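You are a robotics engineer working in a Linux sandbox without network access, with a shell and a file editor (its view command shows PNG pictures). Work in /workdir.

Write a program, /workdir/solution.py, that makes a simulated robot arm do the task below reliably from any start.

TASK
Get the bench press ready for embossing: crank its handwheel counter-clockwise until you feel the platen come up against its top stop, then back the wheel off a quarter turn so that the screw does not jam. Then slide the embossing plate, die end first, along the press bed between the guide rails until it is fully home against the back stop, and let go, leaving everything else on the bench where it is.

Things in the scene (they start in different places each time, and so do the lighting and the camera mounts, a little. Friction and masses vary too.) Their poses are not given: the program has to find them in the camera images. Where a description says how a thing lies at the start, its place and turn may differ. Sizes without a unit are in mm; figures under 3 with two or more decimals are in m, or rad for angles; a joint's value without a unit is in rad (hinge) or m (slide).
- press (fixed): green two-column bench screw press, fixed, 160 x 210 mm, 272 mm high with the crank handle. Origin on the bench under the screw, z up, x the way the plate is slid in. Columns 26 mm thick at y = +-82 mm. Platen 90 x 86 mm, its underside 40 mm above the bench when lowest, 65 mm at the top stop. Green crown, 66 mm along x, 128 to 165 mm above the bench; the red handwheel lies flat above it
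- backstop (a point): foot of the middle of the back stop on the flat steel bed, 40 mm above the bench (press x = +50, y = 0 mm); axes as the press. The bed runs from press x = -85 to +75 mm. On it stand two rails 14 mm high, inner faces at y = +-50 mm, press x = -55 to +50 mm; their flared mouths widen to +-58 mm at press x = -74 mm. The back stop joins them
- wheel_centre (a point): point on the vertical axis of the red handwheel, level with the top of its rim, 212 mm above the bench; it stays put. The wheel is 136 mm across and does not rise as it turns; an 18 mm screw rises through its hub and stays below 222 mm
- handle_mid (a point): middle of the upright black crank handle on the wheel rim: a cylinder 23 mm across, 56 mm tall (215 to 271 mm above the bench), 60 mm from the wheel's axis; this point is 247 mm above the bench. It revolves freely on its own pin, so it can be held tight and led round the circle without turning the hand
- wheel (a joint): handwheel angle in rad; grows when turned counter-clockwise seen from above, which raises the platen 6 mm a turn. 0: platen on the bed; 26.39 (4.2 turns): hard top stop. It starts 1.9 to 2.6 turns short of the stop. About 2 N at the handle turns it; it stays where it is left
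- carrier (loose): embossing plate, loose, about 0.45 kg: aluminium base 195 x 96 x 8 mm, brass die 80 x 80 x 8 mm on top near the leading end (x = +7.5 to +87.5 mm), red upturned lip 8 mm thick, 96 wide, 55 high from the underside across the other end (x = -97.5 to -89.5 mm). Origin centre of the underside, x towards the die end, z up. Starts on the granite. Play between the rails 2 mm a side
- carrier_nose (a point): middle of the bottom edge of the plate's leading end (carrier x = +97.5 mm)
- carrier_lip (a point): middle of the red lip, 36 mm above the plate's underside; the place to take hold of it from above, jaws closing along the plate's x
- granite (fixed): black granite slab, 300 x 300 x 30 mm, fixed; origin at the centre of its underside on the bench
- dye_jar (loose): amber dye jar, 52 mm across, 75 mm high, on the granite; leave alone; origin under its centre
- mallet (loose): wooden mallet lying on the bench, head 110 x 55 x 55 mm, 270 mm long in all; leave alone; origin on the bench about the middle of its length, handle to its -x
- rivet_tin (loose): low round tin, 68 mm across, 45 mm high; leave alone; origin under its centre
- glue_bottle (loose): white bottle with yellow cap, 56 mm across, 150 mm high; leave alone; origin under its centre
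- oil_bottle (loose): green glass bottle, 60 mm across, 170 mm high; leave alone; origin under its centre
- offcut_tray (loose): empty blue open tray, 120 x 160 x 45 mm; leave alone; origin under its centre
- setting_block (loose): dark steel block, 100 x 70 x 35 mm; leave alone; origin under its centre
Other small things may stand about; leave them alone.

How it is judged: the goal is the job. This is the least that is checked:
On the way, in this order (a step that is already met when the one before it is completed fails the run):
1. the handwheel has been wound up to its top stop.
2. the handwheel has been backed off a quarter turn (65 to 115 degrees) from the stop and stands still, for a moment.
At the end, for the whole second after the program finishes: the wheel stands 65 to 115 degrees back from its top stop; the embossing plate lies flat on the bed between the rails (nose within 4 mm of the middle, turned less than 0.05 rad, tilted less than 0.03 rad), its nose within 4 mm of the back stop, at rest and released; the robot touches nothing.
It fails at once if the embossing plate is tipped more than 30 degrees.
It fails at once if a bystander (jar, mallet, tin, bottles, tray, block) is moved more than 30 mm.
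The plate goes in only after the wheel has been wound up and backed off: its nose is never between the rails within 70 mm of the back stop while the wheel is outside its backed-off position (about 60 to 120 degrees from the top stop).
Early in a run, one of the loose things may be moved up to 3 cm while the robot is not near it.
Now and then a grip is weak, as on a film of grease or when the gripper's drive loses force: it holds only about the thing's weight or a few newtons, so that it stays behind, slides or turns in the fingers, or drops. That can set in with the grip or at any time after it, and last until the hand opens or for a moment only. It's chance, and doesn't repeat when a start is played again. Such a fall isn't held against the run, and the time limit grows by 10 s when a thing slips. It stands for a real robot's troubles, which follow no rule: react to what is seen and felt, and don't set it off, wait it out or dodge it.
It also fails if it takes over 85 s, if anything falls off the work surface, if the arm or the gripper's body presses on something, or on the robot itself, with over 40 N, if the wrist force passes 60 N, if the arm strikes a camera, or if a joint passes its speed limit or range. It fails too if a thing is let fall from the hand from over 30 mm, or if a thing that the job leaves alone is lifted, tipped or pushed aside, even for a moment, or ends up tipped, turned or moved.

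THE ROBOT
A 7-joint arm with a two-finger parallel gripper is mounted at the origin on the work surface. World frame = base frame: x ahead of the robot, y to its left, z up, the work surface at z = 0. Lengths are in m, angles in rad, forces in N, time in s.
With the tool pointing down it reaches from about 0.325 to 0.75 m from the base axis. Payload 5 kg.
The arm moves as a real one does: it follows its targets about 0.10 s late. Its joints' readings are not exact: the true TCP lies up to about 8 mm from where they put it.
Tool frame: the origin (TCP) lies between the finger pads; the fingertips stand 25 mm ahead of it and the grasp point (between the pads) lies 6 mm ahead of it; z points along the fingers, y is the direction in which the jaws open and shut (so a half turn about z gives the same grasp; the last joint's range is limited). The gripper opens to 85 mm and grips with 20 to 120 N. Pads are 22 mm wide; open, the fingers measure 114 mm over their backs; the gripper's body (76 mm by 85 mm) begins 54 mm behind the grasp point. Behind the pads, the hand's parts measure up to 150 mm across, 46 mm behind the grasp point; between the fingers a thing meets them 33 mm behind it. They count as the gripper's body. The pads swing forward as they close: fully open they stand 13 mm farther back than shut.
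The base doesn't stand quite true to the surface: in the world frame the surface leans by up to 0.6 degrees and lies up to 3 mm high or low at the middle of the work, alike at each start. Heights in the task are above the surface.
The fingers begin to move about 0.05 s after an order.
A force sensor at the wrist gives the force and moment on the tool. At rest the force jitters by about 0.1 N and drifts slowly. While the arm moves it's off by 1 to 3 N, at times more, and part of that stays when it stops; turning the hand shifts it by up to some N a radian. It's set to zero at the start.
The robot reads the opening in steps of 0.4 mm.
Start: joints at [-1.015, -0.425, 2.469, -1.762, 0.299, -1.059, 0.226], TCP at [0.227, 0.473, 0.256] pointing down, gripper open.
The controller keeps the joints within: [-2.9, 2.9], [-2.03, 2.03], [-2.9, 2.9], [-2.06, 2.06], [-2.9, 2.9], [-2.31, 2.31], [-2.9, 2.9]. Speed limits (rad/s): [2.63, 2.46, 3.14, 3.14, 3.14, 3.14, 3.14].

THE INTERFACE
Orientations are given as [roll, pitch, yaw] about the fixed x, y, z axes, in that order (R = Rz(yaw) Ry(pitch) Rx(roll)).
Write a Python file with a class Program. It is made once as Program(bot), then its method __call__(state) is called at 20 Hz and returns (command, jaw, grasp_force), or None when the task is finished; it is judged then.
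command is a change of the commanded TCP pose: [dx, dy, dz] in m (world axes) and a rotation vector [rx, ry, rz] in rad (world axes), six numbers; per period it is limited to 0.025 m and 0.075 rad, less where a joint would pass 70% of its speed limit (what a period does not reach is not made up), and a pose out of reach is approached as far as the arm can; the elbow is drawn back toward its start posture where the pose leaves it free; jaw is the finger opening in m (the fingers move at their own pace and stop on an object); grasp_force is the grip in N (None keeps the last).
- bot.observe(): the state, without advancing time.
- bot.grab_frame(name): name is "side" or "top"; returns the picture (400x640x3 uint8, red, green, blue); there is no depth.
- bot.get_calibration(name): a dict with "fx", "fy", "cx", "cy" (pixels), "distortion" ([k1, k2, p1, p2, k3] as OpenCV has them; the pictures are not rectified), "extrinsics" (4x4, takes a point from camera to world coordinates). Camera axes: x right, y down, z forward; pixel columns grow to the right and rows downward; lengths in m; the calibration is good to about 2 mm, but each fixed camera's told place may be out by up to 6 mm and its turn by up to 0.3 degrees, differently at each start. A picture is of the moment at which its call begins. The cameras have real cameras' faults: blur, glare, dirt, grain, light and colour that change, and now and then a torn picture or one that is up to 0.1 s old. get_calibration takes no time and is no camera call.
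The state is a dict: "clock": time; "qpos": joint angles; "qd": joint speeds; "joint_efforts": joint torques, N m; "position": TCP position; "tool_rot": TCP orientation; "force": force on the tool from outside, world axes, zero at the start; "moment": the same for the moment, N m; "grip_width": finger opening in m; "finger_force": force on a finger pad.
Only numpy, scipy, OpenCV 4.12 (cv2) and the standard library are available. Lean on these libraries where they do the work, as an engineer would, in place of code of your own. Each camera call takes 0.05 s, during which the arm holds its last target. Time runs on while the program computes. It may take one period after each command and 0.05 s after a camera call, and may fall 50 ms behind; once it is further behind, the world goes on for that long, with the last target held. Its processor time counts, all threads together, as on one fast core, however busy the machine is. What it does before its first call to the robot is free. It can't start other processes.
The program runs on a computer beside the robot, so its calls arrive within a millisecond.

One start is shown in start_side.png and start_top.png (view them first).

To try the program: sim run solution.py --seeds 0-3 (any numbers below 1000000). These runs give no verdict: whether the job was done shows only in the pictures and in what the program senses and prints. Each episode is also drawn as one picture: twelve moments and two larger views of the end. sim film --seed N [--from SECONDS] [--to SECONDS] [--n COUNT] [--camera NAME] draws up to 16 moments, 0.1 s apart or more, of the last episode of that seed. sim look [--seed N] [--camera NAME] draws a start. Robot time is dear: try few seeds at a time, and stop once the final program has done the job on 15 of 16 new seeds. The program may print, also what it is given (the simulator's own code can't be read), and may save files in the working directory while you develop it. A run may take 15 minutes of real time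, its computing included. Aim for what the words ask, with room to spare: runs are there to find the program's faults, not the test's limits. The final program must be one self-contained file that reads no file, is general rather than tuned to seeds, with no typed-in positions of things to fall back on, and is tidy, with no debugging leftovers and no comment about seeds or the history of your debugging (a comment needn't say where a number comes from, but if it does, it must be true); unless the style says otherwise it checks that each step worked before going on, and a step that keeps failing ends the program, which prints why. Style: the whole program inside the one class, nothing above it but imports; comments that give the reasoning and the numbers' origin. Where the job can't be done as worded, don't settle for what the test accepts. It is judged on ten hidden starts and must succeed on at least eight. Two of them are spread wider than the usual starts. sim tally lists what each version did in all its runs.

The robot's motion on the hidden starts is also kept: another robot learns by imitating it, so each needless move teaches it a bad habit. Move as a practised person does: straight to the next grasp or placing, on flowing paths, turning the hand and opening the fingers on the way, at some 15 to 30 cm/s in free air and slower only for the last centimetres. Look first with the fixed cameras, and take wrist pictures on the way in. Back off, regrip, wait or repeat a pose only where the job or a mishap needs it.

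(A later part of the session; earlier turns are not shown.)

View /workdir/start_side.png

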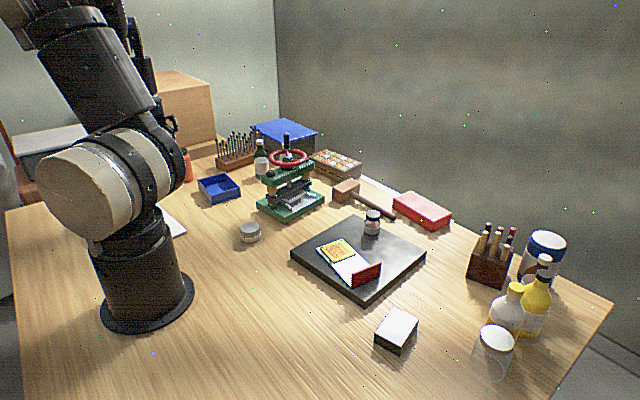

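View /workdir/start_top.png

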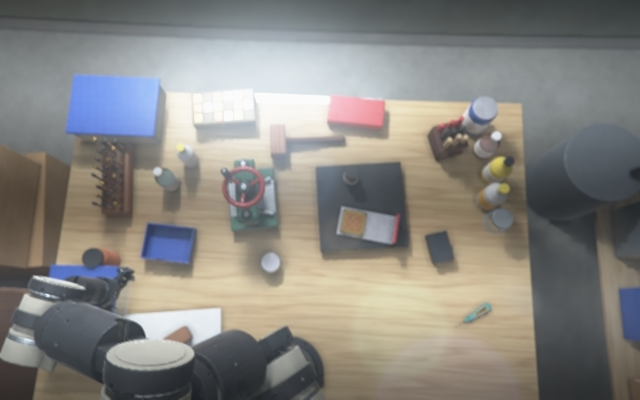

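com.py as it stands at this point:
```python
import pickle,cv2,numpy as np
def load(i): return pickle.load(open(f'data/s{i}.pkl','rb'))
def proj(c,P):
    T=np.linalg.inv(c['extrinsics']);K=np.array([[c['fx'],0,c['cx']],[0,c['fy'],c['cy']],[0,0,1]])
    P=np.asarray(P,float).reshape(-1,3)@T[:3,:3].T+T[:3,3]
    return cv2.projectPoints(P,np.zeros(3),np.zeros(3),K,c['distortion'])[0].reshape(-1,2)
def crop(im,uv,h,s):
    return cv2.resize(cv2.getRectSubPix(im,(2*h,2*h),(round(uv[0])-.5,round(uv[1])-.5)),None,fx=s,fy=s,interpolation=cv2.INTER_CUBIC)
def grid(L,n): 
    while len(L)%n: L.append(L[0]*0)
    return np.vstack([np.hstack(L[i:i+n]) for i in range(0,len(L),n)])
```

```bash
cd /workdir; cat > vis.py <<'E'
import cv2
import numpy as np
from scipy.spatial.transform import Rotation


class Program:
    # Shapes are boxes (x0, x1, y0, y1, z0, z1) in the thing's own frame.
    PRESS_BOXES = np.array([[-85, 75, -105, 105, 6, 30], [-33, 33, -105, 105, 128, 165]]) / 1e3
    PLATE_BOXES = np.array([[-89.5, 97.5, -48, 48, 0, 8], [7.5, 87.5, -40, 40, 8, 16],
                            [-97.5, -89.5, -48, 48, 0, 55]]) / 1e3
    CRANK = 0.060
    RIM_Z = 0.204
    GRANITE_Z = 0.030
    UP = np.array([0.0, 0.0, 1.0])

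    def __init__(self, bot):
        self.bot = bot
        self.rng = np.random.default_rng(0)
        self.cams = {name: self.make_camera(name) for name in ("top", "side")}

    #VISION
    # ------------------------------------------------------------------ pictures

    def make_camera(self, name):
        cal = self.bot.get_calibration(name)
        K = np.array([[cal["fx"], 0, cal["cx"]], [0, cal["fy"], cal["cy"]], [0, 0, 1]])
        to_world = np.array(cal["extrinsics"])
        maps = cv2.initUndistortRectifyMap(K, np.array(cal["distortion"]), None, K, (640, 400), cv2.CV_32FC1)
        return {"P": K @ np.linalg.inv(to_world)[:3], "eye": to_world[:3, 3], "maps": maps}

    def look(self, frames=1):
        """Take pictures; the median of three is rid of grain and of a torn one."""
        for name, cam in self.cams.items():
            shots = [self.bot.grab_frame(name) for _ in range(frames)]
            a, b, c = shots[0], shots[frames // 2], shots[-1]
            self.develop(cam, cv2.max(cv2.min(a, b), cv2.min(cv2.max(a, b), c)))

    @staticmethod
    def develop(cam, picture):
        """Turn a picture into cue maps, each scaled by its surroundings so that light and glare drop out."""
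        rgb = cv2.remap(picture, *cam["maps"], cv2.INTER_LINEAR, borderMode=cv2.BORDER_REPLICATE)
        rgb = cv2.GaussianBlur(rgb.astype(np.float32), (5, 5), 0.7)
        r, g, b = cv2.split(rgb)
        grey = (r + g + b) / 3
        xx = xy = yy = 0
        for channel in (grey, r - g, 0.5 * (g - b)):
            dx, dy = cv2.Scharr(channel, -1, 1, 0, scale=1 / 32), cv2.Scharr(channel, -1, 0, 1, scale=1 / 32)
            xx, xy, yy = xx + dx * dx, xy + dx * dy, yy + dy * dy
        slope = np.sqrt(xx + yy) + 1e-3
        scale = 2 / (slope * (slope + 2 * cv2.blur(slope, (21, 21)) + 1))
        mean = cv2.blur(grey, (41, 41))
        contrast = cv2.blur(np.abs(grey - mean), (41, 41)) + 3
        cam.update(rgb=rgb,
                   edge=cv2.merge([(xx - yy) * scale, 2 * xy * scale]),  # gradient at doubled angle: no sign
                   red=np.clip((r - g - np.abs(g - b)) / contrast, 0, 1),
                   green=np.clip(2 * (g - r) / contrast, -1, 1),
                   yellow=np.clip((g - b) / contrast, 0, 1),
                   light=np.clip(0.5 * (grey - mean) / contrast, -1, 1))

    @staticmethod
    def project(cam, points):
        h = points @ cam["P"][:, :3].T + cam["P"][:, 3]
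        return h[..., :2] / h[..., 2:]

    def plan_view(self, cue, z, cell):
        """The top camera's cue map over the arm's reach, on the plane at height z, and each cell's place."""
        x, y = np.mgrid[0.1:0.9:cell, -0.75:0.75:cell]
        places = np.dstack([x, y, np.full_like(x, z)])
        cam = self.cams["top"]
        return cv2.remap(cam[cue], self.project(cam, places).astype(np.float32), None, cv2.INTER_LINEAR), places

    # ------------------------------------------------------------------ model fitting
    # A pose is (x, y, z, roll, pitch, yaw). A model is a list of (cue, weight, points, directions):
    # points in the thing's frame at which that cue is expected, and for edges the way they run.

    @staticmethod
    def turn(pose):
        return Rotation.from_euler("xyz", np.asarray(pose)[..., 3:])

    def eye_in(self, cam, pose):
        return self.turn(pose).inv().apply(cam["eye"] - pose[:3])

    @staticmethod
    def lattice(x, y, z):
        return np.stack(np.meshgrid(x, y, z), -1).reshape(-1, 3)

    @staticmethod
    def radial(angle):
        return np.stack([np.cos(angle), np.sin(angle), np.zeros_like(angle)], -1)

    @staticmethod
    def in_sight(points, eye, boxes):
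        """Which points no box hides from the eye (slab test, on boxes shrunk by 0.5 mm)."""
        ray = (eye - points)[:, None] + 1e-9
        t0 = (boxes[:, ::2] + 5e-4 - points[:, None]) / ray
        t1 = (boxes[:, 1::2] - 5e-4 - points[:, None]) / ray
        return ~(np.maximum(np.minimum(t0, t1).max(2), 0) < np.maximum(t0, t1).min(2)).any(1)

    def box_edges(self, boxes, eye, step):
        points, directions = [], []
        for box in boxes.reshape(-1, 3, 2):
            for axis, (low, high) in enumerate(box):
                spans = list(box)
                spans[axis] = np.linspace(low, high, int((high - low) / step) + 1)[1:-1]
                points.append(self.lattice(*spans))
                directions.append(np.tile(np.eye(3)[axis], (len(points[-1]), 1)))
        points, directions = np.vstack(points), np.vstack(directions)
        seen = self.in_sight(points, eye, boxes)
        return points[seen], directions[seen]

    @staticmethod
    def tube_edges(axis, directions, radius, eye):
        """The two outlines of a round bar along the given axis points."""
        directions = np.broadcast_to(directions, axis.shape)
        side = np.cross(directions, eye - axis)
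        side *= radius / np.linalg.norm(side, axis=1, keepdims=True)
        return np.vstack([axis + side, axis - side]), np.vstack([directions, directions])

    def score(self, cam, model, poses):
        """How well the picture bears out the model, for each of the poses."""
        A = (cam["P"][:, :3] @ self.turn(poses).as_matrix()).astype(np.float32).reshape(-1, 3)
        t = (poses[:, :3] @ cam["P"][:, :3].T + cam["P"][:, 3]).astype(np.float32)[..., None]
        total = 0
        for cue, weight, points, directions in model:
            h = (A @ points.T.astype(np.float32)).reshape(len(poses), 3, -1) + t
            u, v = h[:, 0] / h[:, 2], h[:, 1] / h[:, 2]
            found = cv2.remap(cam[cue], u, v, cv2.INTER_LINEAR)
            if directions is not None:
                d = (A @ directions.T.astype(np.float32)).reshape(len(poses), 3, -1)
                du, dv = d[:, 0] - u * d[:, 2], d[:, 1] - v * d[:, 2]
                found = (found[..., 0] * (dv * dv - du * du) - found[..., 1] * 2 * du * dv) / (du * du + dv * dv)
            total = total + weight * found.mean(1)
        return total

    def fit(self, build, pose, spread, cams=None, count=80, rounds=8):
        """Cross-entropy search about a pose; returns the best pose and its score per camera."""
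        cams = cams or list(self.cams.values())
        models = [build(self.eye_in(cam, pose)) for cam in cams]
        cov = np.diag(np.square(spread))
        for _ in range(rounds):
            poses = self.rng.multivariate_normal(pose, cov, count)
            poses[0] = pose
            scores = np.mean([self.score(cam, model, poses) for cam, model in zip(cams, models)], 0)
            best = poses[np.argsort(-scores)[:10]]
            pose = best[0]
            cov = 0.25 * cov + 0.5 * (best - pose).T @ (best - pose) / len(best)
        return pose, scores.max()

    # ------------------------------------------------------------------ the things

    def wheel_model(self, eye):
        out = self.radial(np.linspace(0, 2 * np.pi, 36, endpoint=False))
        rim = self.CRANK * out + self.RIM_Z * self.UP
        return [("red", 0.3, rim, None), ("edge", 0.4, *self.tube_edges(rim, np.cross(self.UP, out), 0.008, eye))]

    def press_model(self, eye):
        foot = self.lattice(np.linspace(-0.075, 0.065, 8), [-0.098, -0.075, 0.075, 0.098], self.PRESS_BOXES[0, 5])
        crown = self.lattice([-0.025, 0.025], np.linspace(-0.095, 0.095, 10), self.PRESS_BOXES[1, 5])
        paint = np.vstack([foot[self.in_sight(foot, eye, self.PRESS_BOXES)], crown])
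        return self.wheel_model(eye) + [("green", 0.15, paint, None),
                                        ("edge", 1, *self.box_edges(self.PRESS_BOXES, eye, 0.01))]

    def handle_model(self, eye):
        """The handle on the wheel's x axis; it stands at the end of one of three spokes, and hides the rim."""
        bar = self.lattice(self.CRANK, 0, np.linspace(0.22, 0.265, 10))
        outline = self.tube_edges(bar, self.UP, 0.0115, eye)
        core = self.tube_edges(bar, self.UP, 0.005, eye)[0]
        beside = self.tube_edges(bar, self.UP, 0.018, eye)[0]
        spokes = np.vstack([r * self.radial(np.radians([0, 120, 240])) for r in (0.028, 0.034, 0.040, 0.046)])
        return [("edge", 1, *outline), ("light", -0.5, core, None), ("light", 0.4, beside, None),
                ("red", -0.3, core, None), ("red", 0.7, spokes + 0.2 * self.UP, None)]

    def plate_model(self, eye):
        across = np.linspace(-0.035, 0.035, 5)
        die = self.lattice(np.linspace(0.014, 0.081, 4), across, 0.016)
        bare = self.lattice([-0.04, -0.02, -0.005], across, 0.008)
        lip = self.lattice(-0.0935, 1.2 * across, [0.03, 0.04, 0.05])
        return [("edge", 1, *self.box_edges(self.PLATE_BOXES, eye, 0.012)), ("red", 0.25, lip, None),
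                ("yellow", 0.2, die, None), ("yellow", -0.2, bare, None)]

    def jar_model(self, eye):
        """A white label under a black lid."""
        axis = self.lattice(0, 0, np.linspace(0.006, 0.04, 6))
        front = self.radial(np.arctan2(eye[1], eye[0]) + np.linspace(-1, 1, 7))
        along = np.cross(self.UP, front)
        return [("edge", 0.4, *self.tube_edges(axis, self.UP, 0.026, eye)),
                ("edge", 0.4, 0.027 * front + 0.005 * self.UP, along),
                ("light", 1, 0.026 * front + 0.022 * self.UP, None),
                ("light", -0.5, 0.012 * front + 0.070 * self.UP, None),
                ("light", -0.5, 0.038 * front, None)]

    def find_press(self):
        """The press as each camera places it, and the lower of the two scores."""
        cell = 0.004
        red, places = self.plan_view("red", self.RIM_Z, cell)
        ring = cv2.circle(np.zeros((45, 45), np.float32), (22, 22), round(self.CRANK / cell), 1, 3)
        col, row = cv2.minMaxLoc(cv2.filter2D(red, -1, ring - ring.mean()))[3]
        poses = np.array([[*places[row, col, :2], 0, 0, 0, yaw] for yaw in np.radians(np.arange(0, 360, 2))])
        top = self.cams["top"]
        pose = poses[np.argmax(self.score(top, self.press_model(self.UP), poses))]
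        # The press is nearly the same from both ends; its mouth is the end towards the plate.
        if self.radial(pose[5]) @ (pose - self.plate)[:3] < 0:
            pose[5] -= np.pi
        views = []
        for cam in self.cams.values():
            rough, _ = self.fit(self.press_model, pose, [0.008, 0.008, 0, 0, 0, 0.05], [cam], 200, 4)
            views.append(self.fit(self.press_model, rough, [0.002, 0.002, 0, 0, 0, 0.02], [cam]))
            pose = views[0][0]
        return np.array([view[0] for view in views]), min(view[1] for view in views)

    def find_handle(self, views):
        """The handle's bearing from the wheel's axis, in the world, and its score."""
        angles = np.radians(np.arange(0.0, 360))
        total = np.zeros(len(angles))
        for cam, view in zip(self.cams.values(), views):
            poses = np.tile(view, (len(angles), 1))
            poses[:, 5] = angles
            for arc in np.split(np.arange(len(angles)), 18):
                total[arc] += self.score(cam, self.handle_model(self.eye_in(cam, poses[arc].mean(0))), poses[arc]) / 2
        total = gaussian_filter1d(total, 2, mode="wrap")
        self.dbg = total
        return angles[np.argmax(total)], total.max()

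    def find_plate(self):
        """Search the whole bench for the plate on its black slab, with a rough sketch of it at every turn."""
        cell = 0.008
        rgb, places = self.plan_view("rgb", self.GRANITE_Z + 0.01, cell)
        x, y = np.mgrid[-15:16, -15:16] * cell
        matches = []
        for yaw in np.radians(np.arange(0, 360, 12)):
            u, v = x * np.cos(yaw) + y * np.sin(yaw), y * np.cos(yaw) - x * np.sin(yaw)
            sketch = np.zeros((*x.shape, 3), np.float32)
            for box, colour in zip(self.PLATE_BOXES, [(1, 1, 1), (1.2, 0.8, 0), (1.2, 0, 0)]):
                sketch[(box[0] <= u) & (u <= box[1]) & (np.abs(v) <= box[3])] = colour
            near = (np.abs(u) < 0.115) & (np.abs(v) < 0.08)
            sketch[near] -= sketch[near].mean(0)
            _, value, _, (col, row) = cv2.minMaxLoc(cv2.matchTemplate(rgb, sketch, cv2.TM_CCOEFF_NORMED))
            matches.append((value, *places[row + 15, col + 15, :2], self.GRANITE_Z, 0, 0, yaw))
        fits = [self.fit(self.plate_model, np.array(match[1:]), [0.006, 0.006, 0, 0, 0, 0.08], [self.cams["top"]])
                for match in sorted(matches)[-5:]]
        return max(fits, key=lambda found: found[1])

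    def find_jar(self):
        """The jar shares the 300 mm slab with the plate, so it is sought round about the plate."""
        span = np.arange(-0.26, 0.26, 0.005)
        spots = self.lattice(span, span, 0)
        spots = spots[(np.abs(spots[:, 0]) > 0.12) | (np.abs(spots[:, 1]) > 0.07)]
        poses = np.pad(self.plate[:3] + self.turn(self.plate).apply(spots), ((0, 0), (0, 3)))
        scores = np.mean([self.score(cam, self.jar_model(cam["eye"] - self.plate[:3]), poses)
                          for cam in self.cams.values()], 0)
        return poses[np.argmax(scores), :3], scores.max()

    def align_cameras(self, views):
        """Shift each picture so that the press in it falls on self.press: the cameras then agree."""
        middle = 0.1 * self.UP
        for cam, view in zip(self.cams.values(), views):
            shift = self.project(cam, view[:3] + middle) - self.project(cam, self.press[:3] + middle)
            cam["P"][:2] += np.outer(shift, cam["P"][2])
    #END
E
sed -i 's/^from scipy.spatial/from scipy.ndimage import gaussian_filter1d\n&/' vis.py
cat > tv.py <<'E'
from com import *
import time,sys
from vis import Program
cv2.setNumThreads(1)
np.set_printoptions(precision=3,suppress=True,linewidth=200)
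class Bot:
    def __init__(s,d): s.d=d;s.k=0
    def get_calibration(s,n): return s.d['cal'][n]
    def grab_frame(s,n): s.k+=1; return s.d[n][s.k%len(s.d[n])]
def draw(p,cam,items,ctr,h=50,S=5):
    uv=np.round(p.project(cam,ctr)); im=crop(np.clip(cam['rgb'],0,255).astype(np.uint8),uv,h,S)
    for build,pose in items:
        for cue,w,pts,d in build(p.eye_in(cam,pose)):
            if cue=='edge':
                for q in p.project(cam,p.turn(pose).apply(pts)+pose[:3]):
                    cv2.circle(im,tuple(np.round((q-uv+h+.5)*S-.5).astype(int).tolist()),1,(0,255,255),-1)
    return im
if __name__=='__main__':
  A=[];B=[]
  for i in range(12):
    p=Program(Bot(load(i)));T=[time.process_time()];tk=lambda:T.append(time.process_time())
    p.look(3);tk();p.plate,ps=p.find_plate();tk();v,s=p.find_press();tk();a,hs=p.find_handle(v);tk()
    p.press=v.mean(0);p.align_cameras(v);pl,s2=p.fit(p.plate_model,p.plate,[.005,.005,.003,0,0,.02]);p.plate=pl;tk()
    j,js=p.find_jar();tk()
    d=np.abs((np.arange(360)-np.degrees(a)+180)%360-180)>25
    print(i,'press',v[0,:2],'d',np.round((v[1]-v[0])[:2]*1e3,1),'yaw',np.degrees(v[:,5]).round(1),'%.2f'%s,'h %.0f %.2f/%.2f'%(np.degrees(a-p.press[5])%360,hs,p.dbg[d].max()),'plate',pl[[0,1,2,5]],'%.2f %.2f'%(ps,s2),'jar',j[:2],'%.2f'%js)
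    hp=p.press.copy();hp[5]=a
    for cam in p.cams.values():
        A.append(draw(p,cam,[(p.press_model,p.press),(p.handle_model,hp)],p.press[:3]+[0,0,.13],48,4))
        B.append(draw(p,cam,[(p.plate_model,pl),(p.jar_model,np.r_[j,0,0,0])],pl[:3]+[.05,0,0],64,3))
  print(np.diff(T))
  cv2.imwrite('pics/a.png',grid(A,6)[...,::-1]);cv2.imwrite('pics/b.png',grid(B,6)[...,::-1])
E
export OMP_NUM_THREADS=1; python3 tv.py
```

View /workdir/pics/a.png

View /workdir/pics/b.png

```text
0 press [0.578 0.152] d [-5.7 -2. ] yaw [77.3 77.5] 0.98 h 339 1.61/0.51 plate [ 0.542 -0.238  0.024  1.303] 1.46 1.36 jar [ 0.706 -0.361] 1.76
1 press [0.559 0.217] d [  4.7 -15.3] yaw [101.4 102.2] 0.93 h 227 1.18/0.53 plate [ 0.496 -0.296  0.021  1.66 ] 1.38 1.24 jar [ 0.648 -0.197] 1.65
2 press [0.556 0.155] d [ 0.8 11.4] yaw [80.  79.4] 1.02 h 347 1.45/0.49 plate [ 0.551 -0.256  0.026  1.28 ] 1.36 1.37 jar [ 0.73  -0.252] 1.17
3 press [0.537 0.144] d [-1.3  1. ] yaw [91.9 91.6] 0.86 h 293 0.91/0.78 plate [ 0.568 -0.313  0.031  1.605] 1.45 1.38 jar [ 0.726 -0.262] 0.93
4 press [0.524 0.278] d [2.7 8.5] yaw [78.8 80.6] 1.06 h 339 1.34/0.63 plate [ 0.512 -0.288  0.025  1.331] 1.48 1.30 jar [ 0.66  -0.273] 1.84
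5 press [0.586 0.194] d [ 5.4 12.8] yaw [84.6 84.6] 1.05 h 56 1.59/0.47 plate [ 0.399 -0.261  0.022  1.308] 1.37 1.32 jar [ 0.587 -0.234] 1.58
6 press [0.564 0.153] d [10.2 17. ] yaw [87.3 87.7] 0.98 h 97 0.75/0.54 plate [ 0.469 -0.247  0.023  1.802] 1.41 1.31 jar [ 0.61  -0.126] 1.48
7 press [0.573 0.2  ] d [ 0.7 15.9] yaw [83.5 83.5] 1.04 h 310 1.84/0.77 plate [ 0.542 -0.175  0.024  1.53 ] 1.44 1.37 jar [0.386 0.052] 1.19
8 press [0.553 0.206] d [-2.7 -3.8] yaw [97.4 97.1] 1.13 h 332 1.47/0.48 plate [ 0.499 -0.215  0.027  1.452] 1.36 1.34 jar [ 0.674 -0.271] 1.64
9 press [0.566 0.243] d [-13.1   8.3] yaw [97. 97.] 0.98 h 248 1.56/0.86 plate [ 0.551 -0.272  0.024  1.348] 1.36 1.30 jar [ 0.729 -0.21 ] 1.69
10 press [0.595 0.147] d [ 4.4 14.2] yaw [81.2 81.3] 1.09 h 246 1.10/0.49 plate [ 0.414 -0.255  0.023  1.47 ] 1.41 1.36 jar [ 0.582 -0.241] 1.51
11 press [0.529 0.169] d [15.8 12.7] yaw [78.4 78.2] 1.12 h 27 1.54/0.62 plate [ 0.571 -0.229  0.026  1.49 ] 1.45 1.34 jar [ 0.706 -0.295] 1.86
[0.032 0.149 0.053 0.019 0.012 0.053]
```

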